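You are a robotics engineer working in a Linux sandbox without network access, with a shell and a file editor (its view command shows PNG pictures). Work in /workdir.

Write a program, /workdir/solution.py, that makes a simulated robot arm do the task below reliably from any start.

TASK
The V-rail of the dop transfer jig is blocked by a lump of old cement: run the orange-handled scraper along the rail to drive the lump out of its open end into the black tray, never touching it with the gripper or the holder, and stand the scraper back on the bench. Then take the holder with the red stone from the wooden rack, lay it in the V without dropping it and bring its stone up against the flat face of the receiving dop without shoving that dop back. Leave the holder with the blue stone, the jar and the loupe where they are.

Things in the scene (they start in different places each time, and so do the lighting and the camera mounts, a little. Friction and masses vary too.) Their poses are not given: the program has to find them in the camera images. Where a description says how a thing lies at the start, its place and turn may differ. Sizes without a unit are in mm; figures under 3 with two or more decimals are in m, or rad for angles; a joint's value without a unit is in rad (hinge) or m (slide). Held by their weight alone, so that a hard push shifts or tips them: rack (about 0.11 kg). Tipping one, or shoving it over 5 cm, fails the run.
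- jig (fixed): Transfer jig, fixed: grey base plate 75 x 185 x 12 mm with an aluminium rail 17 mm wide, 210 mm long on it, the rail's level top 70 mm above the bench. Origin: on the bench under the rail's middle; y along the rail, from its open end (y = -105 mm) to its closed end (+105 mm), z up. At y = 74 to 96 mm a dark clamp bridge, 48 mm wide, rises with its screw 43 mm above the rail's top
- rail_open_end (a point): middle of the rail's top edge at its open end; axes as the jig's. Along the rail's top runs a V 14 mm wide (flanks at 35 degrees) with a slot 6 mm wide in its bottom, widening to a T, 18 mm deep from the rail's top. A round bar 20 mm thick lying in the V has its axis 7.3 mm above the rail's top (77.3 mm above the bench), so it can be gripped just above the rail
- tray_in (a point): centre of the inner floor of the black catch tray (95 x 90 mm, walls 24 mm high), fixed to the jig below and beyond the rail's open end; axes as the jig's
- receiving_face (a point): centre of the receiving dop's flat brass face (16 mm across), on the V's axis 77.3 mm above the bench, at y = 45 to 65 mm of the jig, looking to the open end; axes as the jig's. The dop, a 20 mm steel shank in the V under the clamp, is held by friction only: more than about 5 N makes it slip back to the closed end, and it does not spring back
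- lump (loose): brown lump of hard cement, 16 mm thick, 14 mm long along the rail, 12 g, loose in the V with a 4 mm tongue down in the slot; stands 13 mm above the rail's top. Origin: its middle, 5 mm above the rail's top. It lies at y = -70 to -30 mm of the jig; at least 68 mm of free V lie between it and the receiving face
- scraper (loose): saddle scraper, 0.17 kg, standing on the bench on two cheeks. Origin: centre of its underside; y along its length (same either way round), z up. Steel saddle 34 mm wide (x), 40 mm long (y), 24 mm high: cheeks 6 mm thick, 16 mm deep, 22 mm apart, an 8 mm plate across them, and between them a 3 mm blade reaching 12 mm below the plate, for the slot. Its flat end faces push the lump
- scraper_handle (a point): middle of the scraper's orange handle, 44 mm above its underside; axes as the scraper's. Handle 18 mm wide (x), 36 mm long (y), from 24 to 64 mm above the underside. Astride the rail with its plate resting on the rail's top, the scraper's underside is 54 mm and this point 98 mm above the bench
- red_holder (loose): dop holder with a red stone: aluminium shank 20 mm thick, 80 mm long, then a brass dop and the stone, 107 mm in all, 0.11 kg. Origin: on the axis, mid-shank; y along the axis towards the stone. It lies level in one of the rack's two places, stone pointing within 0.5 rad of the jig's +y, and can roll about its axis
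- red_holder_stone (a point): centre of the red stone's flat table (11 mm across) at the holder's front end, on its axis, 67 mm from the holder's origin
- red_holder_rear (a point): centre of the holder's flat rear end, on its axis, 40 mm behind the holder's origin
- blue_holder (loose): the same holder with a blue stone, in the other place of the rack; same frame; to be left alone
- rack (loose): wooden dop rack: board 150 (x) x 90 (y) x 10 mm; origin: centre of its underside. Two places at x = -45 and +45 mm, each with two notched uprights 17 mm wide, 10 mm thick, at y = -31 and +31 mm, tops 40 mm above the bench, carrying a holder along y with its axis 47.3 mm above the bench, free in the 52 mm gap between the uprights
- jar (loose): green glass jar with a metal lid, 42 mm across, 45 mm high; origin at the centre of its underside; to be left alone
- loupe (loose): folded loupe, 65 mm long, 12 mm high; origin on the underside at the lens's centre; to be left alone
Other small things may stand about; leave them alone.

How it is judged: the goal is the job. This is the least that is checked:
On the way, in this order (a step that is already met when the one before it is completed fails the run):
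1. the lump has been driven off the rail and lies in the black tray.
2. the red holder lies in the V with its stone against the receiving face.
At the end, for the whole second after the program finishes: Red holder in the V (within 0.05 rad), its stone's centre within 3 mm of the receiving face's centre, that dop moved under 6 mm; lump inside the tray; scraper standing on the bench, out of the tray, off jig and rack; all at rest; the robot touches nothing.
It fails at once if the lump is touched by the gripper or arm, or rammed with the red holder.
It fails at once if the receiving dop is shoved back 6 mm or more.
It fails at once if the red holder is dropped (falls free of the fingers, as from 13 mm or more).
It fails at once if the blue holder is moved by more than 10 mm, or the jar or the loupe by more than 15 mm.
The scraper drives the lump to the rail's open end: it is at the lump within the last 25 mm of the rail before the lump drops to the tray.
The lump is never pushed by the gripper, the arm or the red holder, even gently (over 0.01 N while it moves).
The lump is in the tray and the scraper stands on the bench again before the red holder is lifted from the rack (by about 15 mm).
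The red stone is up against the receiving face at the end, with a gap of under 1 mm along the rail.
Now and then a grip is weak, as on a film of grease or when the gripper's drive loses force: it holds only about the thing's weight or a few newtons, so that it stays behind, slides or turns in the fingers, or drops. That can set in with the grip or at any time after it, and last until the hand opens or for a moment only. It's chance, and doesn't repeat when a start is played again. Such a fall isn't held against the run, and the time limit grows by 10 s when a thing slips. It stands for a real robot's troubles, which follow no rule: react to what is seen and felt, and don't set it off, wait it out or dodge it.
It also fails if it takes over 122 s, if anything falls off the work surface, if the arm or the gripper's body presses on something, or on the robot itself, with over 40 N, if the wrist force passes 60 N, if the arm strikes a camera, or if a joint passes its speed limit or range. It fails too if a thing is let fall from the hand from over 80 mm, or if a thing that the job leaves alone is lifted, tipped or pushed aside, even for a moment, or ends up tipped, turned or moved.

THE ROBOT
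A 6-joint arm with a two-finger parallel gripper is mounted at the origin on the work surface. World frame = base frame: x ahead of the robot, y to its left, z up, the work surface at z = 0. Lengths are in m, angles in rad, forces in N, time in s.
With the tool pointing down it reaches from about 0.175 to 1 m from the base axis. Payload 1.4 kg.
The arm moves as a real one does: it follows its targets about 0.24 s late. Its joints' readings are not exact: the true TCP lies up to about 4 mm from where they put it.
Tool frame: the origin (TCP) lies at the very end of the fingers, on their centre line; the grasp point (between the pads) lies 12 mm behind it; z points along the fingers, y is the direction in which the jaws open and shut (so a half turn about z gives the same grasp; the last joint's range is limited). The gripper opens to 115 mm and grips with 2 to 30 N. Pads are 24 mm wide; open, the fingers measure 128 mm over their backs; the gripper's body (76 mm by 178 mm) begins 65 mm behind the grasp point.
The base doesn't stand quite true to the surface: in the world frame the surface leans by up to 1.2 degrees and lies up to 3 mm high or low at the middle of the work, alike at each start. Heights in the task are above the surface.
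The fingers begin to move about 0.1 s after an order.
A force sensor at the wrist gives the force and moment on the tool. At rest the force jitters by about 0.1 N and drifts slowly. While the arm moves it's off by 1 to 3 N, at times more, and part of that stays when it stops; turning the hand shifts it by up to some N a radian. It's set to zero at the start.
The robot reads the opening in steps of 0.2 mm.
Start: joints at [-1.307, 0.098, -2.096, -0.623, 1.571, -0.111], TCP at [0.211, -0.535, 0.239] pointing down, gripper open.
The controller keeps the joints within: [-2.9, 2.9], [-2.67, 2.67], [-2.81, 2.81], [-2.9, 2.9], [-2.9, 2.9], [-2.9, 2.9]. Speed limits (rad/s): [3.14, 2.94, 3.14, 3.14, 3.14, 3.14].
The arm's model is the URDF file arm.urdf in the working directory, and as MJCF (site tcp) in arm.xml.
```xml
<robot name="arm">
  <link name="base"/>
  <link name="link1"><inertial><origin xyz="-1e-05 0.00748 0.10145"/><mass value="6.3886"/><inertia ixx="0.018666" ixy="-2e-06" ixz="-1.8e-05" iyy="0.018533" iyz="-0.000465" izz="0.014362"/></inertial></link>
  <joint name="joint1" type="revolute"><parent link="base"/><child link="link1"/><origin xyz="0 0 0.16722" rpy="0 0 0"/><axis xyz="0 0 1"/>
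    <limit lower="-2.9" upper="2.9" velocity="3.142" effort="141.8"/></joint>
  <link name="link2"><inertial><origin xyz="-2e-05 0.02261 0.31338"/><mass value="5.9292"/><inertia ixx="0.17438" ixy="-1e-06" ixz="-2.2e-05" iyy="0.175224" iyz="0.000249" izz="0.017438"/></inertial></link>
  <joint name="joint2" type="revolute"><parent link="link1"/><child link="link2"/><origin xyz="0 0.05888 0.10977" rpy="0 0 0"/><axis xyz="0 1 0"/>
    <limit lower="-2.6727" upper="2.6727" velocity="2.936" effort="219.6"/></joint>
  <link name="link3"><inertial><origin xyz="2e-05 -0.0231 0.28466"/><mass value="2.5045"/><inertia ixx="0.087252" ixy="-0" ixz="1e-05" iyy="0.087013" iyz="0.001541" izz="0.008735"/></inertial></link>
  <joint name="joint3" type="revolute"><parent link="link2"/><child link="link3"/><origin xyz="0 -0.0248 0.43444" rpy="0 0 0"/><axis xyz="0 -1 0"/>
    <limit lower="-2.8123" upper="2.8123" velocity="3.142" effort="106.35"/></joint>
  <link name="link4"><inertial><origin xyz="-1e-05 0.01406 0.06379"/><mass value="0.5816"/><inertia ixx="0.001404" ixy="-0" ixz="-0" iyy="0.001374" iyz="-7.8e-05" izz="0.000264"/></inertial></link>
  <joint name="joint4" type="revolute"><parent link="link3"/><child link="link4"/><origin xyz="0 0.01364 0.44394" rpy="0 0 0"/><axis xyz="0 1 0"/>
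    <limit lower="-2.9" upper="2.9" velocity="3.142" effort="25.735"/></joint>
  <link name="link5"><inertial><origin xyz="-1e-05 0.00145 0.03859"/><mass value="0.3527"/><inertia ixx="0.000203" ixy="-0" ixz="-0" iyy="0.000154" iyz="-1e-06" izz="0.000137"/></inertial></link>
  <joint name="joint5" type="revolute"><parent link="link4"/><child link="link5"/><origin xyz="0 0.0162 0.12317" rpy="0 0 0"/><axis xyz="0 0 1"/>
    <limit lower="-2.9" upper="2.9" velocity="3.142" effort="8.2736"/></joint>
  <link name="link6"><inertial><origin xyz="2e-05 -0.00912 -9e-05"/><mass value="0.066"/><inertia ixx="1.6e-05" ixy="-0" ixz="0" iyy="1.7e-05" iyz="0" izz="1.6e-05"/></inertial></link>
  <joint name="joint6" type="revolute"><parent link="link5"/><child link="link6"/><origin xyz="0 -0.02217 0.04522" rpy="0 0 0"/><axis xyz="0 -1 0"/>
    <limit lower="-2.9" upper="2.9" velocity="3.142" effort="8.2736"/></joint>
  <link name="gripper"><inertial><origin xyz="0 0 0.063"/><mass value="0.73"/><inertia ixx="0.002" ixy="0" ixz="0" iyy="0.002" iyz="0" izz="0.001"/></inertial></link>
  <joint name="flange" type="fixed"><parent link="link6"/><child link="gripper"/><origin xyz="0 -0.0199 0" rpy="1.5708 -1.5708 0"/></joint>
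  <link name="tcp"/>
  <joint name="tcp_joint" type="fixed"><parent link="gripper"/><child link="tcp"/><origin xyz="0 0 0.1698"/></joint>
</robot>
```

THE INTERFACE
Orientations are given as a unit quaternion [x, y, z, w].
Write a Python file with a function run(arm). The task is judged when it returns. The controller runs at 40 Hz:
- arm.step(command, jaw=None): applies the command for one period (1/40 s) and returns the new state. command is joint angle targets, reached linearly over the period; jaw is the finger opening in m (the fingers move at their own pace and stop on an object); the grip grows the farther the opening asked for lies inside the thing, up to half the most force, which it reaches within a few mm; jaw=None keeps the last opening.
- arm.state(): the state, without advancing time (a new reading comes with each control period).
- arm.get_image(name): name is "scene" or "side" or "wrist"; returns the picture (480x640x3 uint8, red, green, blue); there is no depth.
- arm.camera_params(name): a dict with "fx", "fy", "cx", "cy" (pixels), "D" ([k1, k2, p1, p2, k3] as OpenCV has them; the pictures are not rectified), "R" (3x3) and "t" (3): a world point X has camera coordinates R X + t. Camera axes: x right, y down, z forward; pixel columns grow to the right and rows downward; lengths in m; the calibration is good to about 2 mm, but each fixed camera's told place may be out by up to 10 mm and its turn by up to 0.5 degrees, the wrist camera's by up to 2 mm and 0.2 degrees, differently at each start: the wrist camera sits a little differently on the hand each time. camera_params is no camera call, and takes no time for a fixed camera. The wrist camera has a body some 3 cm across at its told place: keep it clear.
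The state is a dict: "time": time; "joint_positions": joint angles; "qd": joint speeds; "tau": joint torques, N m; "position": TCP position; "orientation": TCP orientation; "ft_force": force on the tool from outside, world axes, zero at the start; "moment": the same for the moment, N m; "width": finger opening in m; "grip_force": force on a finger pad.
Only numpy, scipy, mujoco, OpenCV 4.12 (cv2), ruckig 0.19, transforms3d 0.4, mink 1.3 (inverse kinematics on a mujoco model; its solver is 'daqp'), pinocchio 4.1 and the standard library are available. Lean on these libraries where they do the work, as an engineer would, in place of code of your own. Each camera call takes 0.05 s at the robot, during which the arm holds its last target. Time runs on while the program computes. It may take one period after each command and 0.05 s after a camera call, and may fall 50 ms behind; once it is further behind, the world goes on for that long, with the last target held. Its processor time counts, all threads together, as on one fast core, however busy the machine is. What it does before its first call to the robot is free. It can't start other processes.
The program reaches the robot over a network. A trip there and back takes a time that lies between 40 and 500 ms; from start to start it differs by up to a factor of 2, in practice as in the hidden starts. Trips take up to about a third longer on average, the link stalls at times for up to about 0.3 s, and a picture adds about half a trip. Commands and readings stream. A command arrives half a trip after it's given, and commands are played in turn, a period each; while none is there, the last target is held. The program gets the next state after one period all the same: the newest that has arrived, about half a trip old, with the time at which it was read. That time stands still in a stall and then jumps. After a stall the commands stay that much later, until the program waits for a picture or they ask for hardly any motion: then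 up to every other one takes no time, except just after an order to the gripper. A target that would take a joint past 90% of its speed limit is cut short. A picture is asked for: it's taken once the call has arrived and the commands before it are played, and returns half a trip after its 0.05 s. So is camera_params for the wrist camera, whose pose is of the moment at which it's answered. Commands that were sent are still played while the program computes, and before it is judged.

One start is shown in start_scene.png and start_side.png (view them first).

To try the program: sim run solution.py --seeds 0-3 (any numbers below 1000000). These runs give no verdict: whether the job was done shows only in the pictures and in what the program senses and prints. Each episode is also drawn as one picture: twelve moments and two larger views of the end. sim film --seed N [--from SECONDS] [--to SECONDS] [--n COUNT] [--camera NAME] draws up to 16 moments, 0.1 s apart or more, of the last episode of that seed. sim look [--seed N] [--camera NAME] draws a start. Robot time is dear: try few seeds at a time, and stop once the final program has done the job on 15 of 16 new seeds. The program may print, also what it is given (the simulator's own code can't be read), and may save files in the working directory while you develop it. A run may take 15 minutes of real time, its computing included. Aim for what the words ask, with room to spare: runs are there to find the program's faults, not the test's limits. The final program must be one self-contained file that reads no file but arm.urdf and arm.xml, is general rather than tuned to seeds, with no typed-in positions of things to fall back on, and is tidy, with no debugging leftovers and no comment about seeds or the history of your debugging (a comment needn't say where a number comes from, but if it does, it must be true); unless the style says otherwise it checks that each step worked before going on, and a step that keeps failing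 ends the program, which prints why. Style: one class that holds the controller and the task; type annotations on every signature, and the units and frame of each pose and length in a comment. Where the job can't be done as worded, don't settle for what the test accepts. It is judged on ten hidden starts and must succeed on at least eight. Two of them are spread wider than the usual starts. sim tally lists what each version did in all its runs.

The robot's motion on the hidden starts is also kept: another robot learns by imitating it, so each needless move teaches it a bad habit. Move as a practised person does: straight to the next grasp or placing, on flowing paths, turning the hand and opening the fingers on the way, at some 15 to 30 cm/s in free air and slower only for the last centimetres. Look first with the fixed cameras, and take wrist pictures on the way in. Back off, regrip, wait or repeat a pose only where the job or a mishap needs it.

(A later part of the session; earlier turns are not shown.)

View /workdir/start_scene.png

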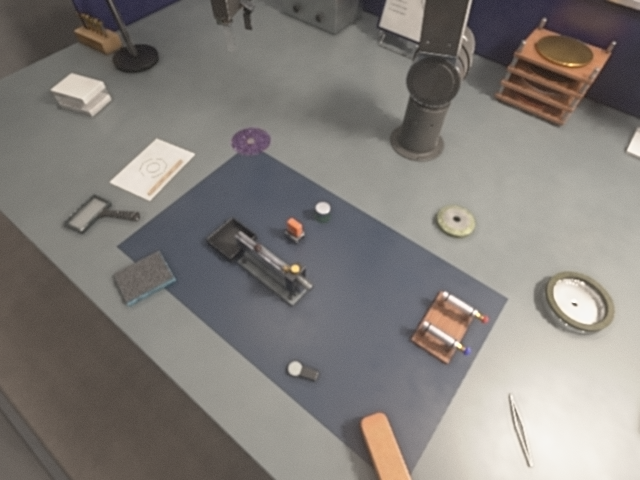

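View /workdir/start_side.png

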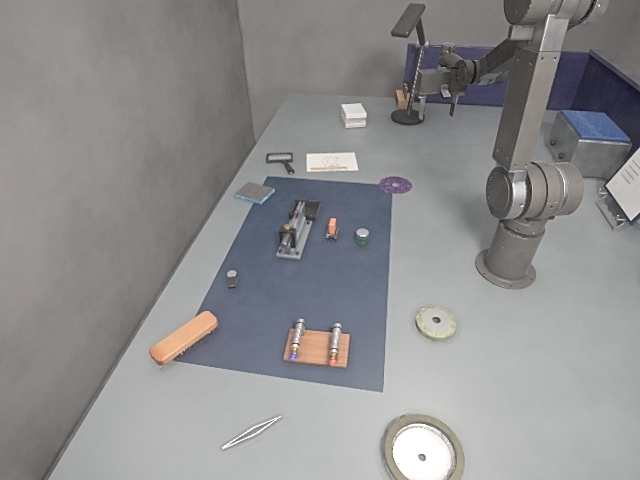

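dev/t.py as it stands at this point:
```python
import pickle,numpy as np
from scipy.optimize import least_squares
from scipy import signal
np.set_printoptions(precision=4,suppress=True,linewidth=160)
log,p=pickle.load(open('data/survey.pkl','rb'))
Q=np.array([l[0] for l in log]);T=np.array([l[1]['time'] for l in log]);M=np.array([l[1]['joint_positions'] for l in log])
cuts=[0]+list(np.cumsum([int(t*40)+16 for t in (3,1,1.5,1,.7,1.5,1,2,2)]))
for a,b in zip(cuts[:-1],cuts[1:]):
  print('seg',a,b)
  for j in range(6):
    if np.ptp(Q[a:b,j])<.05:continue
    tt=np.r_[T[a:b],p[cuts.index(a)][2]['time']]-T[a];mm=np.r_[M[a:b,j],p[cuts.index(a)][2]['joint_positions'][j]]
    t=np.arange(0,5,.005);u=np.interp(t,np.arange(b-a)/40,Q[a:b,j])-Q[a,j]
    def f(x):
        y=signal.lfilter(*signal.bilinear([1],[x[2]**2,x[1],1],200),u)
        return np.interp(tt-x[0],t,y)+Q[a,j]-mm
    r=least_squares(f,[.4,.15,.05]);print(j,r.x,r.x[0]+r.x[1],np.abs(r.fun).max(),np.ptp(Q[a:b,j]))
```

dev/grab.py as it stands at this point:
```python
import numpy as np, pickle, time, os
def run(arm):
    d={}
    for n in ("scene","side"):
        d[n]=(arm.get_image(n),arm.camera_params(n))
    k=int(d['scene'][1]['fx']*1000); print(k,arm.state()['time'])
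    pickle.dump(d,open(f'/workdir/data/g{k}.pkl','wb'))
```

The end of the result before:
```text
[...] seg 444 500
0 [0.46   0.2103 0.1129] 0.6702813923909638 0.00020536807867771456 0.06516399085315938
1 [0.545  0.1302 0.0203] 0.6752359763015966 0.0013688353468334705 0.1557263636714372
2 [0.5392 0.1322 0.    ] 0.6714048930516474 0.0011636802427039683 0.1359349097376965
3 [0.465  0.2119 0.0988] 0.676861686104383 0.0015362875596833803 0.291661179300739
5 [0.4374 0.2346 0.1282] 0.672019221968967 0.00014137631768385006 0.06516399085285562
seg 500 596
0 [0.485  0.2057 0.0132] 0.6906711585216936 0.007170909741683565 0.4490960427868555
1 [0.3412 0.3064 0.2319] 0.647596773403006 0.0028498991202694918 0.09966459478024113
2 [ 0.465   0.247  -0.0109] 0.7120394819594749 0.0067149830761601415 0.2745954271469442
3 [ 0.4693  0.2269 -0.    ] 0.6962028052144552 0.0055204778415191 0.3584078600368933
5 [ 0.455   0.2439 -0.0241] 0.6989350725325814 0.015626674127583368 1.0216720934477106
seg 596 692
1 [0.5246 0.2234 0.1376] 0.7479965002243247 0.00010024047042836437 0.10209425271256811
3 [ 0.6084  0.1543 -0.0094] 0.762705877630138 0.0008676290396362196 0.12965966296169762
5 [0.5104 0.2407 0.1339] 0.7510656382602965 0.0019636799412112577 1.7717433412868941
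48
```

```bash
cd /workdir; cat > dev/vis.py <<'E'
import cv2, numpy as np, itertools
from scipy.spatial.transform import Rotation
cv2.setNumThreads(1)
MM=1e-3
GREY,WARM,RED,YELLOW,ORANGE,BRASS,RUBY=range(7)
def pose(xyz=(0,0,0),rot=(0,0,0)):
    T=np.eye(4);T[:3,:3]=Rotation.from_rotvec(rot).as_matrix();T[:3,3]=xyz;return T
def apply(T,p): return p@T[:3,:3].T+T[:3,3]
def box(x,y,z,r=0.):
    c=np.array(list(itertools.product(*[(a+r,b-r) for a,b in(x,y,z)])),float)
    if r:
        d=np.array([v for v in itertools.product((-1,0,1),repeat=3) if any(v)],float)
        c=(c[:,None]+r*d/np.linalg.norm(d,axis=1,keepdims=True)).reshape(-1,3)
    return c*MM
def turned(prof,z=0.):
    a=np.linspace(0,2*np.pi,24,endpoint=False)
    return np.array([(r*np.cos(t),y,z+r*np.sin(t)) for y,r in prof for t in a])*MM
def make_view(im,c,cam=None):
    K=np.array([[c['fx'],0,c['cx']],[0,c['fy'],c['cy']],[0,0,1]])
    rgb=cv2.undistort(im,K,c['D']);f=rgb.astype(np.float32)/100;r,g,b=cv2.split(f)
    hsv=cv2.cvtColor(rgb,cv2.COLOR_RGB2HSV)
    sat=np.clip((hsv[...,1].astype(np.float32)-50)/70,0,1)*(hsv[...,2]>70)
    h=np.arange(256)*2.
    cls=[cv2.LUT(hsv[...,0],np.exp(-(((h-m+180)%360-180)/s)**2).astype(np.float32))*sat for m,s in((19,12),(40,11),(357,12))]
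    return dict(rgb=rgb,maps=[(r+g+b)/3,r-b,r-g,g-b]+cls,P=K@np.c_[c['R'],c['t']])
def project(P,p):
    h=p@P[:,:3].T+P[:,3];return h[:,:2]/h[:,2:]
def search(views,tpl,frame,half,yaws,res,slack=0.):
    """frame: bench-level pose at the centre of the square searched"""
    n=int(half/res);best=(-np.inf,frame);k=np.ones((2*int(slack/res)+1,)*2,np.uint8)
    pad=int(max(max(t[5:]) for t in tpl)*MM/res/2)+1;N=2*(n+pad)+1
    for yaw in yaws:
        F=frame@pose(rot=(0,0,yaw));tot=0
        for v in views:
            sc=0
            for ch,w,x,y,z,sx,sy in tpl:
                H=v['P']@F@np.array([[res,0,x*MM-(n+pad)*res],[0,res,y*MM-(n+pad)*res],[0,0,z*MM],[0,0,1]])
                top=cv2.warpPerspective(v['maps'][ch],H,(N,N),flags=cv2.INTER_LINEAR|cv2.WARP_INVERSE_MAP,borderMode=cv2.BORDER_REPLICATE)
                sc=sc+w*cv2.blur(top,(int(sx*MM/res)|1,int(sy*MM/res)|1))[pad:-pad,pad:-pad]
            tot=tot+(.8*cv2.dilate(sc,k)+.2*sc)/len(views)
        _,s,_,(i,j)=cv2.minMaxLoc(tot)
        if s>best[0]:best=(s,F@pose(((i-n)*res,(j-n)*res,0)))
    return best
JIG_T=[(GREY,-1.,0,-135,15,80,75),(GREY,.6,0,0,40,36,130),(GREY,.4,0,15,12,70,170),(GREY,.3,0,-10,70,15,130),(GREY,-.3,0,85,70,44,22),(BRASS,.8,0,85,111,15,15)]
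SCR_T=[(ORANGE,1,0,0,46,18,32),(ORANGE,.5,0,0,60,16,32),(ORANGE,-4,0,0,44,120,120),(ORANGE,1.6,0,0,44,76,76)]
HOL_T=[(RUBY,1.5,0,61,2,12,10),(BRASS,.4,0,47,2,10,12),(GREY,.6,0,0,4,14,70),(GREY,-.3,20,0,0,10,70),(GREY,-.3,-20,0,0,10,70)]
E
cat > dev/t.py <<'E'
import sys,pickle,time;sys.path.insert(0,'dev')
from vis import *
d=pickle.load(open('data/g0.pkl','rb'))
sift=cv2.SIFT_create(contrastThreshold=.01)
def cam(n,im):
    # bench-plane PnP against the calibrated start
    im0,c=d[n];K=np.array([[c['fx'],0,c['cx']],[0,c['fy'],c['cy']],[0,0,1]])
    k0,d0=sift.detectAndCompute(im0,None);k1,d1=sift.detectAndCompute(im,None)
    m=[a for a,b in cv2.BFMatcher().knnMatch(d0,d1,2) if a.distance<.75*b.distance]
    u0=cv2.undistortPoints(np.array([k0[a.queryIdx].pt for a in m])[:,None],K,c['D'])[:,0];u1=np.array([k1[a.trainIdx].pt for a in m])
    C=-c['R'].T@c['t'];r=np.c_[u0,u0[:,0]*0+1]@c['R'];X=C+r*((0.01-C[2])/r[:,2])[:,None]
    ok=(r[:,2]<-.2)
    _,rv,t,inl=cv2.solvePnPRansac(X[ok],u1[ok],K,c['D'],cv2.Rodrigues(c['R'])[0],c['t'].copy()[:,None],True,reprojectionError=2.)
    return dict(c,R=cv2.Rodrigues(rv)[0],t=t[:,0])
S=[]
for s in range(24):
    e={}
    for n in('scene','side'):
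        im=cv2.imread(f'looks/{n}_{s}.png')[...,::-1].copy();e[n]=(im,cam(n,im))
    S.append(e)
S.append(pickle.load(open('data/g382113.pkl','rb')))
pickle.dump(S,open('data/fixed.pkl','wb'))
E
python dev/t.py; cat > dev/t2.py <<'E'
import sys,pickle,time;sys.path.insert(0,'dev')
from vis import *
S=pickle.load(open('data/fixed.pkl','rb'));out=[]
for s,e in enumerate(S):
    t=time.process_time()
    V=[make_view(*e[n]) for n in('scene','side')];F=pose((.55,0,0))
    j=search(V,JIG_T,F,.3,np.radians(np.arange(-60,61,8)),.005,.006)
    t1=time.process_time()
    a=search(V,SCR_T,F,.45,[0],.004,.008)
    h=search(V,HOL_T,j[1]@pose((0,0,.047)),.6,np.radians(np.arange(-36,37,9)),.004,.008)
    print(s,[(round(x[0],2),np.round(x[1][:2,3],3).tolist(),round(np.arctan2(x[1][1,0],x[1][0,0]),2).item()) for x in(j,a,h)],round(t1-t,2),round(time.process_time()-t1,2))
    im=V[0]['rgb'].copy()
    for T,l in((j[1],[[0,-.105,.07],[0,.105,.07]]),(a[1],[[0,-.02,.05],[0,.02,.05]]),(h[1],[[0,-.04,0],[0,.067,0]])):
        u=project(V[0]['P'],apply(T,np.array(l))).astype(int);cv2.line(im,u[0],u[1],(0,255,0))
    out.append(im[130:400,170:520])
cv2.imwrite('pics/m.png',np.vstack([np.hstack(out[i:i+5]) for i in range(0,25,5)])[...,::-1])
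E
python dev/t2.py
```

View /workdir/pics/m.png

```text
0 [(0.88, [0.579, 0.006], -0.35), (1.23, [0.546, -0.22], 0.0), (1.01, [0.444, 0.235], -0.19)] 0.16 0.22
1 [(0.75, [0.881, 0.056], -0.91), (1.0, [0.402, 0.372], 0.0), (0.54, [0.371, 0.393], -1.22)] 0.13 0.19
2 [(0.88, [0.898, -0.013], -1.05), (1.2, [0.402, -0.176], 0.0), (0.63, [0.51, 0.351], -1.36)] 0.1 0.2
3 [(0.89, [0.897, -0.031], -1.05), (1.04, [0.486, -0.232], 0.0), (0.51, [0.771, 0.399], -0.58)] 0.14 0.22
4 [(0.79, [0.903, -0.021], -1.05), (0.87, [0.346, -0.2], 0.0), (0.35, [0.785, 0.437], -0.58)] 0.14 0.22
5 [(0.74, [0.884, 0.087], -0.77), (0.74, [0.426, -0.224], 0.0), (0.62, [0.395, 0.285], -0.14)] 0.12 0.18
6 [(0.67, [0.648, -0.032], -0.07), (1.13, [0.486, -0.192], 0.0), (0.92, [0.435, 0.309], -0.23)] 0.13 0.19
7 [(0.72, [0.886, -0.048], -0.91), (0.62, [0.778, 0.36], 0.0), (0.35, [0.795, 0.432], -0.59)] 0.12 0.18
8 [(0.76, [0.885, 0.13], 1.05), (0.93, [0.394, -0.236], 0.0), (0.46, [0.509, 0.319], 1.05)] 0.12 0.2
9 [(0.83, [0.893, -0.004], -1.05), (1.15, [0.386, -0.272], 0.0), (0.76, [0.435, 0.274], -0.42)] 0.12 0.22
10 [(0.68, [0.268, 0.001], 1.05), (0.96, [0.406, -0.228], 0.0), (0.46, [0.507, 0.39], 0.58)] 0.13 0.21
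11 [(0.8, [0.878, 0.027], -0.91), (0.99, [0.478, -0.308], 0.0), (0.61, [0.54, 0.304], -0.75)] 0.16 0.23
12 [(0.94, [0.882, 0.063], -0.91), (1.27, [0.494, -0.252], 0.0), (0.71, [0.431, 0.36], -0.91)] 0.13 0.22
13 [(0.92, [0.699, 0.05], -0.07), (1.01, [0.494, -0.168], 0.0), (0.64, [0.516, 0.42], 0.24)] 0.11 0.22
14 [(0.77, [0.571, 0.071], 0.21), (1.21, [0.422, -0.28], 0.0), (0.89, [0.365, 0.328], 0.05)] 0.13 0.21
15 [(0.66, [0.271, -0.053], 1.05), (0.74, [0.538, -0.272], 0.0), (0.74, [0.362, 0.452], 0.42)] 0.12 0.17
16 [(0.76, [0.288, 0.157], 0.77), (0.85, [0.498, -0.244], 0.0), (0.95, [0.51, 0.388], 0.3)] 0.12 0.19
17 [(0.84, [0.636, 0.014], -0.07), (0.63, [0.382, -0.332], 0.0), (0.56, [0.411, 0.411], -0.07)] 0.12 0.18
18 [(0.85, [0.878, 0.052], -0.77), (1.31, [0.342, -0.248], 0.0), (0.92, [0.555, 0.255], -0.14)] 0.12 0.22
19 [(0.74, [0.87, 0.021], -0.91), (1.28, [0.454, -0.216], 0.0), (0.45, [0.471, 0.285], -0.28)] 0.14 0.21
20 [(0.82, [0.895, -0.008], -1.05), (0.69, [0.45, 0.328], 0.0), (0.47, [0.765, 0.396], -0.42)] 0.14 0.23
21 [(0.71, [0.879, 0.15], 1.05), (1.44, [0.418, -0.16], 0.0), (0.84, [0.498, 0.241], 1.05)] 0.13 0.2
22 [(0.81, [0.28, 0.052], 1.05), (1.09, [0.462, -0.168], 0.0), (0.51, [0.588, 0.375], 1.2)] 0.12 0.19
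23 [(0.82, [0.6, 0.066], -0.21), (1.13, [0.538, -0.216], 0.0), (0.76, [0.434, 0.346], 0.1)] 0.12 0.23
24 [(0.83, [0.895, 0.022], -0.91), (1.11, [0.398, -0.26], 0.0), (1.06, [0.447, 0.275], -0.28)] 0.1 0.22
```

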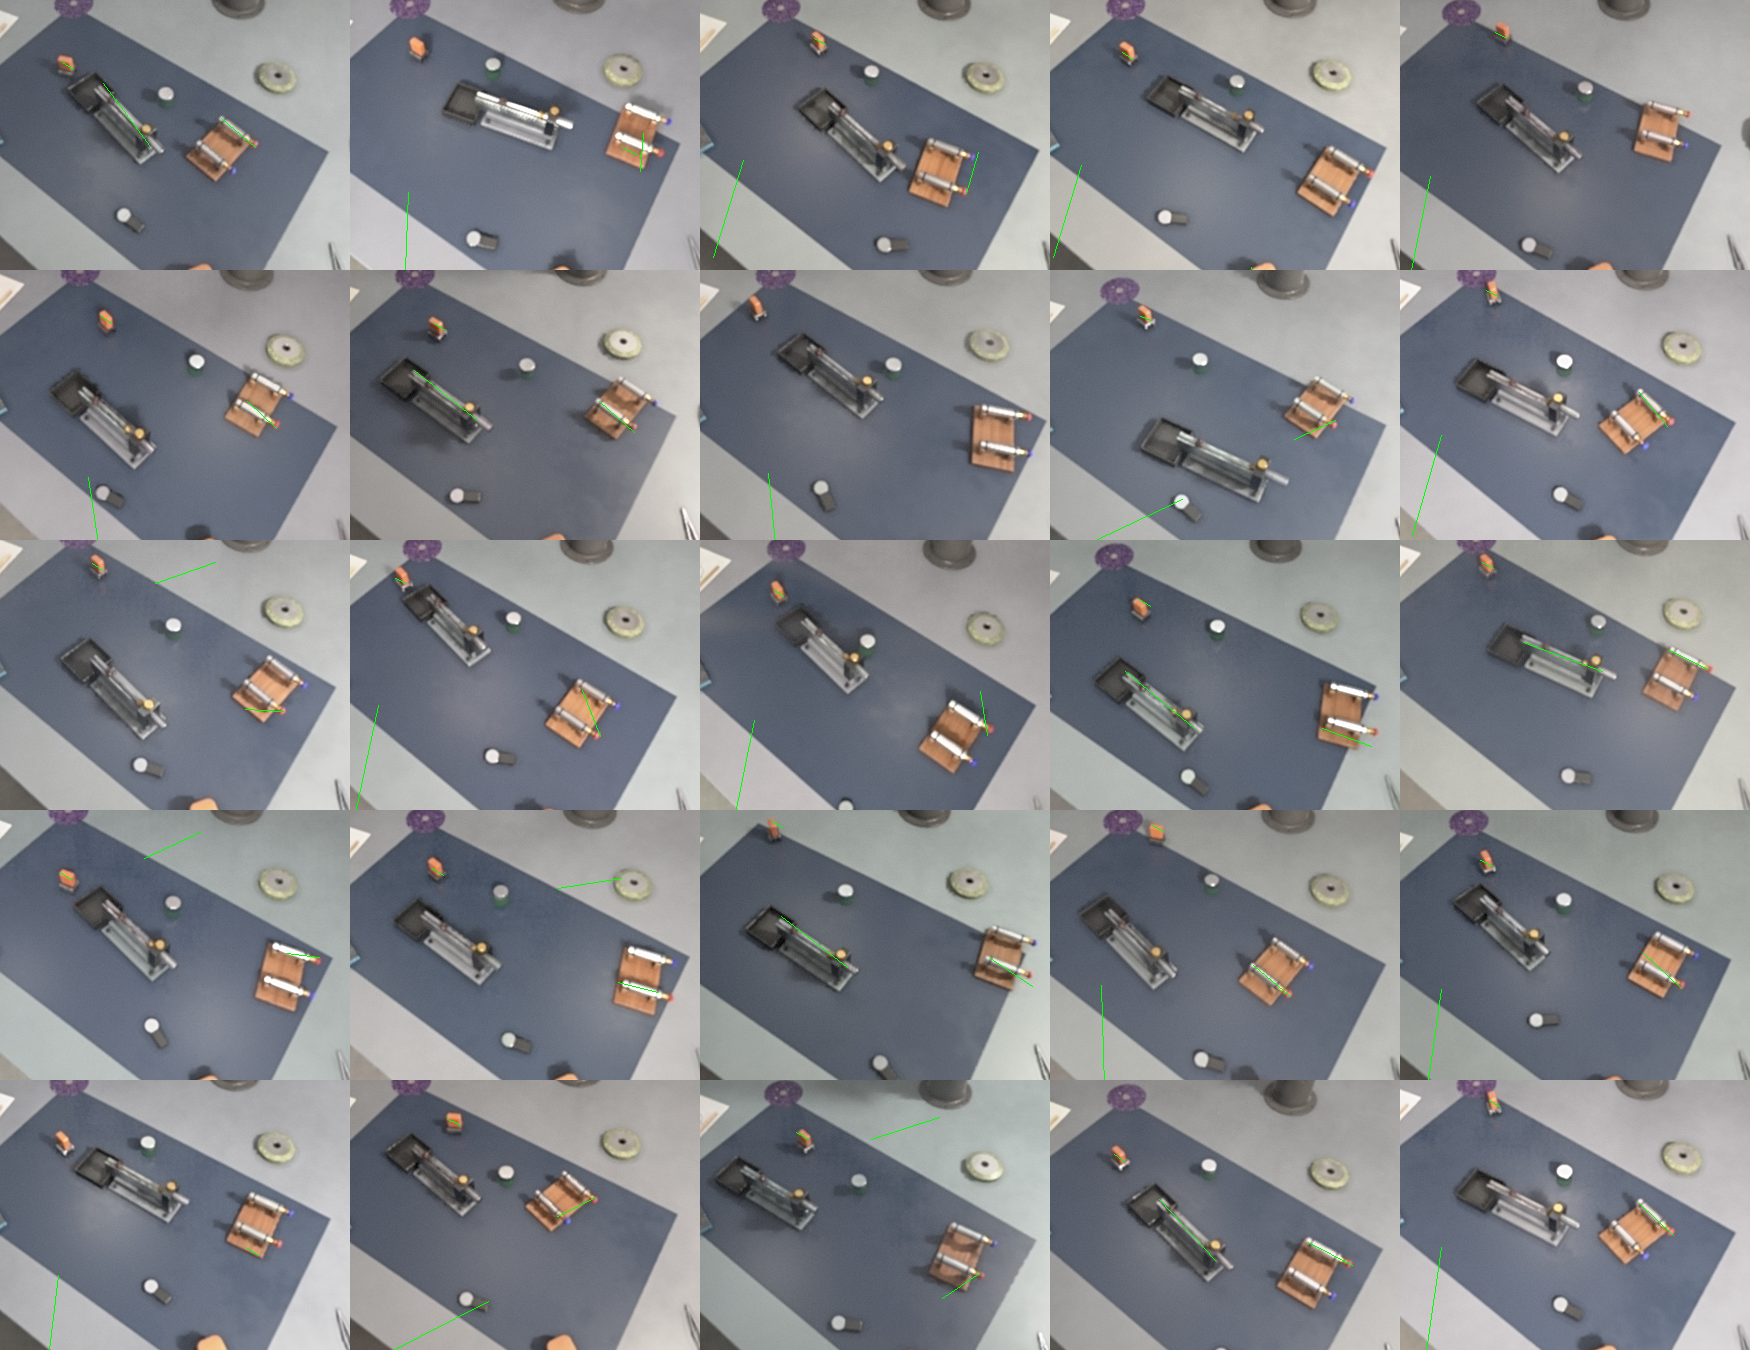

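```bash
cd /workdir; python - <<'E'
s=open('dev/vis.py').read()
s=s[:s.index('def search')]+'''
def search(views,tpl,frame,half,yaws,res,slack=0.):
    n=int(half/res);best=(-np.inf,frame);k=np.ones((2*int(slack/res)+1,)*2,np.uint8)
    pad=int(max(max(t[4]) for t in tpl)*MM/res/2)+1;N=2*(n+pad)+1
    for yaw in yaws:
        F=frame@pose(rot=(0,0,yaw));tot=0
        for v in views:
            sc=0
            for ch,full,(x,y,z),inner,outer,kk in tpl:
                H=v['P']@F@np.array([[res,0,x*MM-(n+pad)*res],[0,res,y*MM-(n+pad)*res],[0,0,z*MM],[0,0,1]])
                top=cv2.warpPerspective(v['maps'][ch],H,(N,N),flags=cv2.INTER_LINEAR|cv2.WARP_INVERSE_MAP,borderMode=cv2.BORDER_REPLICATE)
                a,b=(cv2.blur(top,tuple(int(s*MM/res)|1 for s in sz))[pad:-pad,pad:-pad] for sz in(inner,outer))
                sc=sc+np.tanh((a-kk*b)/full)/len(tpl)
            tot=tot+(.8*cv2.dilate(sc,k)+.2*sc)/len(views)
        _,s,_,(i,j)=cv2.minMaxLoc(tot)
        if s>best[0]:best=(s,F@pose(((i-n)*res,(j-n)*res,0)))
    return best
JIG_T=[(GREY,-.2,(0,-137,15),(85,75),(135,100),1),(GREY,.2,(0,-5,30),(55,130),(140,130),1),(GREY,.3,(0,-25,70),(14,140),(50,140),1),(GREY,-.25,(0,85,60),(44,20),(44,70),1),(BRASS,.3,(0,85,111),(15,15),(60,60),2)]
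SCR_T=[(ORANGE,.6,(0,0,46),(18,32),(130,130),5),(ORANGE,.6,(0,0,58),(16,32),(130,130),5)]
HOL_T=[(RUBY,.3,(0,61,2),(12,10),(60,60),2),(RED,.5,(0,61,2),(12,10),(40,40),1),(BRASS,.3,(0,47,2),(10,12),(50,50),1),(GREY,.5,(0,0,4),(14,76),(50,76),1),(WARM,-.4,(0,0,4),(14,76),(50,76),1)]
'''
open('dev/vis.py','w').write(s)
E
python dev/t2.py
```

View /workdir/pics/m.png

```text
0 [(0.48, [0.585, -0.002], -0.21), (0.58, [0.546, -0.216], 0.0), (0.53, [0.45, 0.237], -0.05)] 0.11 0.27
1 [(0.35, [0.477, 0.085], 0.35), (0.43, [0.474, -0.244], 0.0), (0.38, [0.371, 0.374], 0.19)] 0.14 0.25
2 [(0.41, [0.585, 0.095], -0.21), (0.52, [0.406, -0.172], 0.0), (0.61, [0.588, 0.302], 0.26)] 0.14 0.27
3 [(0.29, [0.482, -0.226], -0.21), (0.45, [0.486, -0.228], 0.0), (0.28, [0.457, 0.376], -0.05)] 0.09 0.23
4 [(0.34, [0.543, 0.063], -0.21), (0.34, [0.346, -0.2], 0.0), (0.25, [0.351, 0.285], 0.26)] 0.1 0.25
5 [(0.29, [0.702, 0.029], -0.07), (0.32, [0.426, -0.224], 0.0), (0.41, [0.399, 0.284], 0.09)] 0.1 0.22
6 [(0.41, [0.647, -0.042], -0.07), (0.52, [0.486, -0.188], 0.0), (0.51, [0.443, 0.305], -0.07)] 0.09 0.26
7 [(0.29, [0.426, 0.395], -0.49), (0.32, [0.442, -0.396], 0.0), (0.22, [0.288, 0.399], 0.14)] 0.13 0.24
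8 [(0.37, [0.662, 0.188], 0.07), (0.4, [0.394, -0.236], 0.0), (0.52, [0.445, 0.292], -0.24)] 0.12 0.26
9 [(0.36, [0.603, 0.024], 0.07), (0.56, [0.39, -0.268], 0.0), (0.48, [0.438, 0.271], -0.24)] 0.12 0.26
10 [(0.36, [0.671, 0.066], -0.21), (0.48, [0.41, -0.224], 0.0), (0.36, [0.467, 0.377], -0.05)] 0.14 0.25
11 [(0.27, [0.327, 0.19], 0.35), (0.46, [0.478, -0.304], 0.0), (0.51, [0.579, 0.287], 0.03)] 0.14 0.26
12 [(0.4, [0.549, -0.01], -0.07), (0.58, [0.494, -0.252], 0.0), (0.58, [0.483, 0.338], 0.09)] 0.13 0.26
13 [(0.44, [0.698, 0.045], -0.07), (0.4, [0.494, -0.168], 0.0), (0.37, [0.5, 0.421], 0.4)] 0.14 0.27
14 [(0.42, [0.566, 0.061], 0.07), (0.53, [0.422, -0.28], 0.0), (0.46, [0.367, 0.328], 0.07)] 0.1 0.25
15 [(0.33, [0.581, -0.022], -0.21), (0.3, [0.538, -0.272], 0.0), (0.35, [0.36, 0.449], 0.26)] 0.12 0.26
16 [(0.37, [0.647, -0.097], -0.21), (0.24, [0.498, -0.244], 0.0), (0.46, [0.502, 0.427], 0.26)] 0.13 0.27
17 [(0.44, [0.636, 0.009], -0.07), (0.08, [0.358, -0.276], 0.0), (0.34, [0.42, 0.408], 0.09)] 0.13 0.26
18 [(0.39, [0.666, -0.055], -0.21), (0.46, [0.342, -0.248], 0.0), (0.62, [0.558, 0.251], -0.05)] 0.11 0.25
19 [(0.39, [0.576, -0.046], -0.21), (0.61, [0.454, -0.212], 0.0), (0.38, [0.481, 0.283], -0.05)] 0.1 0.24
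20 [(0.26, [0.835, 0.141], -0.35), (0.28, [0.542, -0.2], 0.0), (0.43, [0.407, 0.314], 0.28)] 0.13 0.27
21 [(0.28, [0.57, -0.076], -0.21), (0.58, [0.422, -0.16], 0.0), (0.48, [0.424, 0.216], -0.37)] 0.15 0.25
22 [(0.36, [0.494, 0.331], -0.91), (0.6, [0.466, -0.164], 0.0), (0.27, [0.497, 0.349], -0.59)] 0.11 0.26
23 [(0.42, [0.599, 0.061], -0.21), (0.58, [0.542, -0.212], 0.0), (0.34, [0.449, 0.343], 0.1)] 0.13 0.28
24 [(0.44, [0.619, 0.015], 0.07), (0.53, [0.398, -0.256], 0.0), (0.55, [0.448, 0.272], -0.24)] 0.12 0.27
```

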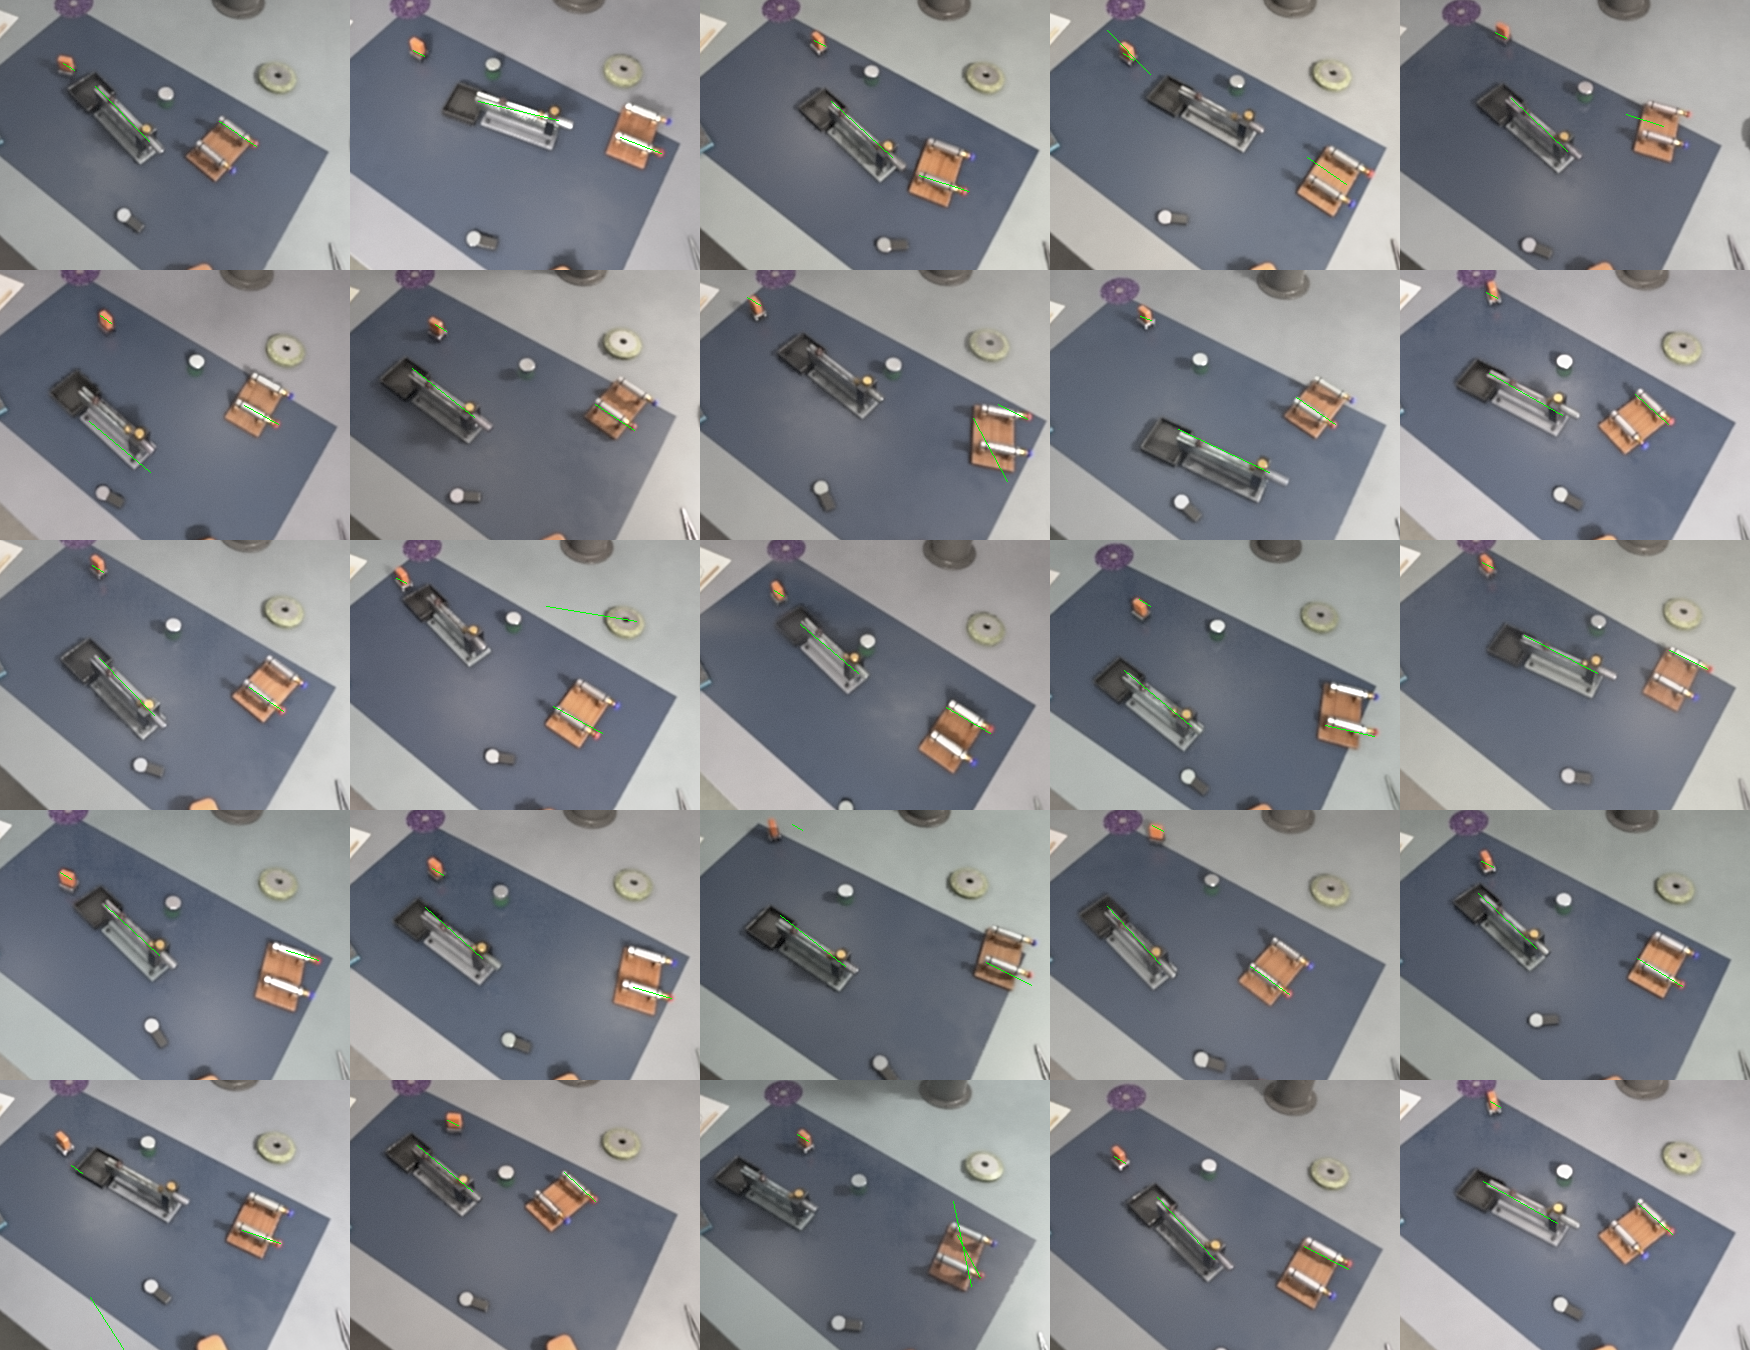

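```bash
cd /workdir; sed -i "s/k=int(d\['scene'\]\[1\]\['fx'\]\*1000); print(k,arm.state()\['time'\])/k=int(d['scene'][1]['t'][0]*1e7)/; s#data/g{k}#data/f{k}#" dev/grab.py; sim run dev/grab.py --seeds 1,3,4,5,7,11,15,16,17,20,21,22 | tail -1; cat > dev/t3.py <<'E'
import sys,pickle,glob;sys.path.insert(0,'dev')
from vis import *
S=[pickle.load(open(f,'rb')) for f in sorted(glob.glob('data/f[0-9-]*.pkl'))]+[pickle.load(open(f,'rb')) for f in ('data/g0.pkl','data/g382113.pkl')]
print(len(S));pickle.dump(S,open('data/real.pkl','wb'));out=[]
for e in S[:12]:
    v=make_view(*e['side']);a=v['rgb'][150:420,200:420];m=(np.dstack([v['maps'][c] for c in(RUBY,ORANGE,BRASS)])*255).astype(np.uint8)[150:420,200:420]
    out.append(np.hstack([a,m]))
cv2.imwrite('pics/m.png',cv2.resize(np.vstack([np.hstack(out[i:i+4]) for i in range(0,12,4)])[...,::-1],None,fx=1.1,fy=1.1))
E
python dev/t3.py
```

View /workdir/pics/m.png

```text
12 run
14
```

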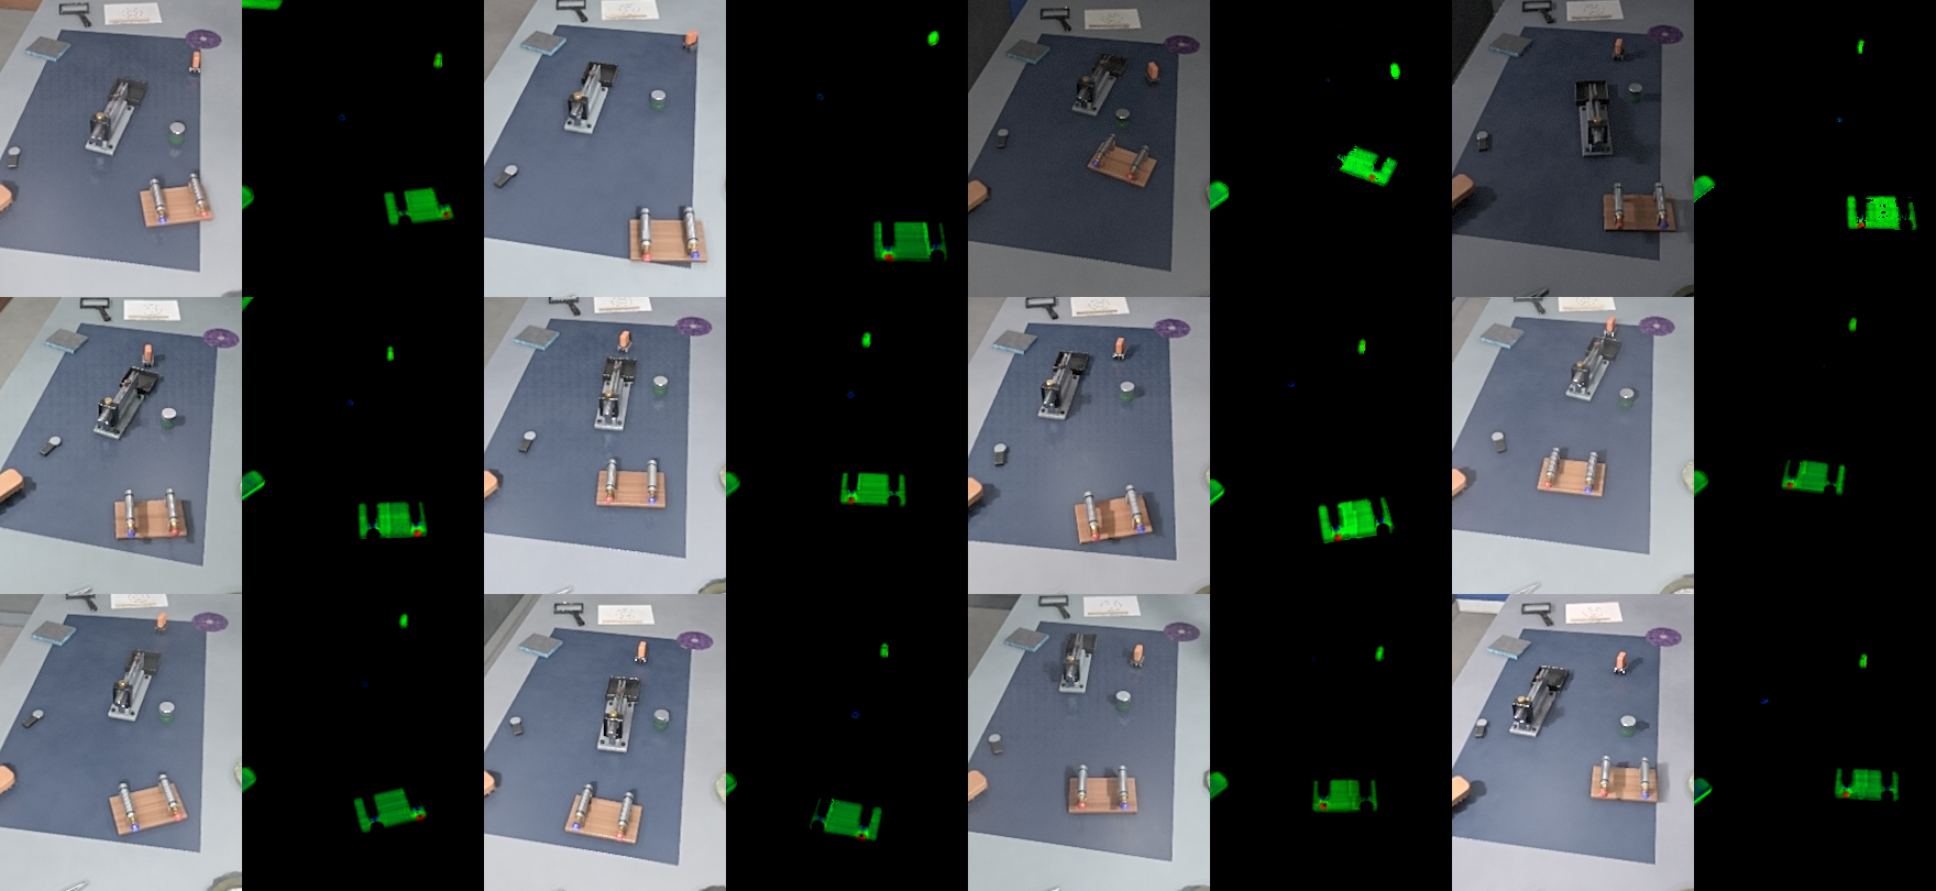

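```bash
cd /workdir; python - <<'E'
s=open('dev/vis.py').read()
a=s.index('def make_view');b=s.index('def project')
s=s[:a]+'''def make_view(im,c,cam=None):
    K=np.array([[c['fx'],0,c['cx']],[0,c['fy'],c['cy']],[0,0,1]])
    rgb=cv2.undistort(im,K,c['D']);f=rgb.astype(np.float32)/np.float32(np.median(rgb[::8,::8]));r,g,b=cv2.split(f)
    grey=(r+g+b)/3
    warm=(r-b)/(grey+.2);red=(r-g)/(grey+.2);yellow=(g-b)/(grey+.2)
    return dict(rgb=rgb,maps=[grey,warm,red,yellow,np.clip(np.minimum(red*3,yellow*6)-.2,0,1),yellow-.5*np.abs(red),red-np.abs(yellow)],P=K@np.c_[c['R'],c['t']])
'''+s[b:]
s=s.replace("sc=sc+np.tanh((a-kk*b)/full)/len(tpl)","sc=sc+np.log(np.tanh(np.maximum((a-kk*b)/full,0))+.05)/len(tpl)\n                if DBG is not None:DBG.append(round(float(((a-kk*b)/full)[max(n-2,0):n+3,max(n-2,0):n+3].max()),1))").replace("            tot=tot+(.8","            sc=np.exp(sc)\n            tot=tot+(.8")
s=s[:s.index('JIG_T')]+'''DBG=None
JIG_T=[(GREY,-.1,(0,-137,15),(85,75),(135,100),1),(GREY,.1,(0,5,20),(60,130),(140,130),1),(GREY,.15,(0,-25,70),(14,140),(50,140),1),(GREY,-.15,(0,85,70),(44,20),(44,70),1),(BRASS,.15,(0,85,111),(15,15),(60,60),1),(WARM,.08,(0,-30,20),(70,260),(170,260),1)]
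SCR_T=[(ORANGE,.6,(0,0,46),(18,32),(130,130),4),(ORANGE,.6,(0,0,58),(16,32),(130,130),4)]
HOL_T=[(RUBY,.2,(0,61,2),(12,10),(40,40),1),(RED,.3,(0,61,2),(12,10),(40,40),1),(BRASS,.15,(0,47,2),(10,12),(50,30),1),(GREY,.3,(0,0,4),(14,76),(50,76),1),(WARM,-.2,(0,0,4),(14,76),(50,76),1)]
'''
open('dev/vis.py','w').write(s)
s=open('dev/t2.py').read()
s=s.replace("'data/fixed.pkl'","sys.argv[1]").replace("    im=V[0]","    import vis\n    for x,tp in((j,JIG_T),(h,HOL_T)):vis.DBG=[];search(V,tp,x[1],.01,[0],.004);print('     ',vis.DBG,end='');vis.DBG=None\n    print()\n    im=V[0]").replace("cv2.imwrite(","out+=[out[0]*0]*(-len(out)%5)\ncv2.imwrite(").replace("range(0,25,5)","range(0,len(out),5)")
open('dev/t2.py','w').write(s)
E
python dev/t2.py data/real.pkl
```

View /workdir/pics/m.png

```text
0 [(0.51, [0.572, 0.057], -0.21), (0.59, [0.358, -0.212], 0.0), (0.52, [0.345, 0.286], 0.26)] 0.22 0.29
      [0.3, -0.0, 1.7, 0.9, 1.3, 0.9, 0.3, 1.4, 1.0, 0.7, 1.0, 1.1]      [1.0, 0.8, 0.6, 1.1, 0.3, 1.1, 0.6, 0.4, 0.7, 0.3]
1 [(0.49, [0.634, -0.011], -0.07), (0.61, [0.37, -0.324], 0.0), (0.69, [0.437, 0.405], 0.09)] 0.2 0.28
      [0.5, 0.5, 1.6, 0.6, 0.0, 0.7, 0.7, 1.7, 1.2, 1.1, 0.7, 1.1]      [1.2, 0.9, 0.7, 1.7, 1.0, 1.5, 0.8, 0.5, 1.1, 0.8]
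2 [(0.58, [0.57, -0.096], -0.21), (0.73, [0.414, -0.168], 0.0), (0.57, [0.421, 0.201], -0.21)] 0.2 0.29
      [0.4, 0.2, 1.3, 1.1, 1.3, 1.2, 0.6, 1.5, 0.9, 1.2, 1.0, 1.5]      [2.0, 1.1, 0.8, 1.7, 0.2, 1.4, 0.8, 0.3, 0.4, 0.7]
3 [(0.77, [0.523, 0.081], 0.21), (0.65, [0.486, -0.24], 0.0), (0.79, [0.437, 0.349], 0.21)] 0.2 0.27
      [0.6, 2.5, 2.8, 2.3, 1.1, 0.8, 1.0, 2.3, 1.5, 1.7, 0.8, 1.4]      [2.1, 1.2, 0.9, 1.7, 1.2, 2.1, 1.1, 0.5, 1.2, 0.7]
4 [(0.56, [0.593, 0.032], -0.21), (0.65, [0.554, -0.192], 0.0), (0.74, [0.417, 0.362], 0.26)] 0.18 0.28
      [0.5, 1.1, 1.3, 1.1, 1.4, 1.3, 0.6, 0.3, 1.6, 1.1, 1.0, 1.0]      [2.0, 1.2, 1.1, 2.1, 0.6, 1.6, 0.9, 0.6, 1.1, 0.5]
5 [(0.5, [0.55, 0.005], 0.07), (0.69, [0.558, -0.232], 0.0), (0.71, [0.513, 0.299], 0.07)] 0.17 0.17
      [0.6, -0.6, 1.4, 1.0, 1.3, 0.7, 0.7, 1.0, 1.1, 0.5, 0.8, 1.4]      [1.9, 1.1, 1.0, 1.4, 1.1, 1.2, 0.6, 0.4, 1.1, 0.5]
6 [(0.54, [0.664, -0.023], -0.07), (0.65, [0.506, -0.208], 0.0), (0.71, [0.521, 0.383], 0.24)] 0.17 0.29
      [0.4, 1.7, 1.5, 1.2, 1.4, 1.4, 0.2, -0.1, 1.2, 0.3, 1.0, 1.1]      [1.5, 1.1, 1.0, 1.9, 1.4, 1.5, 0.8, 0.5, 1.0, 0.9]
7 [(0.47, [0.536, -0.115], -0.21), (0.6, [0.498, -0.324], 0.0), (0.62, [0.572, 0.276], -0.05)] 0.2 0.29
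      [0.5, 0.3, 0.9, 0.8, 1.2, 1.0, 0.4, 0.3, 0.8, 0.4, 0.7, 0.9]      [1.8, 1.0, 0.9, 0.8, 1.2, 1.2, 0.6, 0.4, 0.9, 0.5]
8 [(0.48, [0.543, -0.009], -0.21), (0.67, [0.494, -0.316], 0.0), (0.66, [0.412, 0.353], 0.42)] 0.21 0.29
      [0.3, -0.5, 1.4, 0.8, 1.3, 0.6, 0.4, 1.3, 1.0, 0.6, 1.1, 1.2]      [1.6, 1.0, 1.0, 2.3, 0.3, 1.3, 0.7, 0.6, 1.0, 0.4]
9 [(0.47, [0.536, 0.054], 0.07), (0.65, [0.502, -0.248], 0.0), (0.62, [0.462, 0.374], 0.07)] 0.19 0.27
      [0.6, 0.3, 1.5, 1.4, 1.3, 1.0, 0.6, 0.4, 0.8, 0.5, 0.9, 1.5]      [1.5, 1.1, 1.1, 1.4, 0.2, 1.2, 0.5, 0.4, 0.7, 0.7]
10 [(0.56, [0.486, 0.318], -0.91), (0.69, [0.462, -0.184], 0.0), (0.27, [0.451, -0.226], -0.28)] 0.19 0.27
      [0.5, 0.8, 0.3, 1.4, 1.0, 1.1, 0.5, 0.8, 0.2, 1.1, 0.3, 1.3]      [0.5, 0.6, 0.4, 0.7, 0.0, 0.5, 0.4, 0.3, 0.9, 0.1]
11 [(0.55, [0.689, 0.027], -0.21), (0.64, [0.466, -0.18], 0.0), (0.73, [0.463, 0.264], 0.1)] 0.18 0.23
      [0.3, 1.6, 0.9, 1.3, 1.4, 1.2, 1.2, -0.1, 1.3, 1.3, 0.9, 0.9]      [2.0, 1.2, 1.0, 1.6, 1.0, 1.5, 0.8, 0.4, 0.8, 0.5]
12 [(0.61, [0.58, 0.01], -0.35), (0.69, [0.546, -0.216], 0.0), (0.56, [0.452, 0.239], -0.03)] 0.11 0.17
      [-0.1, 0.8, 1.1, 1.1, 1.3, 0.8, 1.1, 1.3, 1.2, 1.4, 1.0, 1.0]      [1.7, 0.9, 0.8, 1.4, 0.2, 1.2, 0.6, 0.3, 0.9, 0.5]
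13 [(0.58, [0.614, 0.019], 0.07), (0.6, [0.398, -0.256], 0.0), (0.57, [0.447, 0.276], -0.24)] 0.11 0.16
      [0.4, 1.0, 1.2, 1.3, 1.5, 0.7, 0.4, 0.4, 0.9, 0.9, 0.3, 1.1]      [1.7, 0.9, 0.9, 1.4, 0.3, 1.0, 0.5, 0.3, 1.1, 0.4]
```

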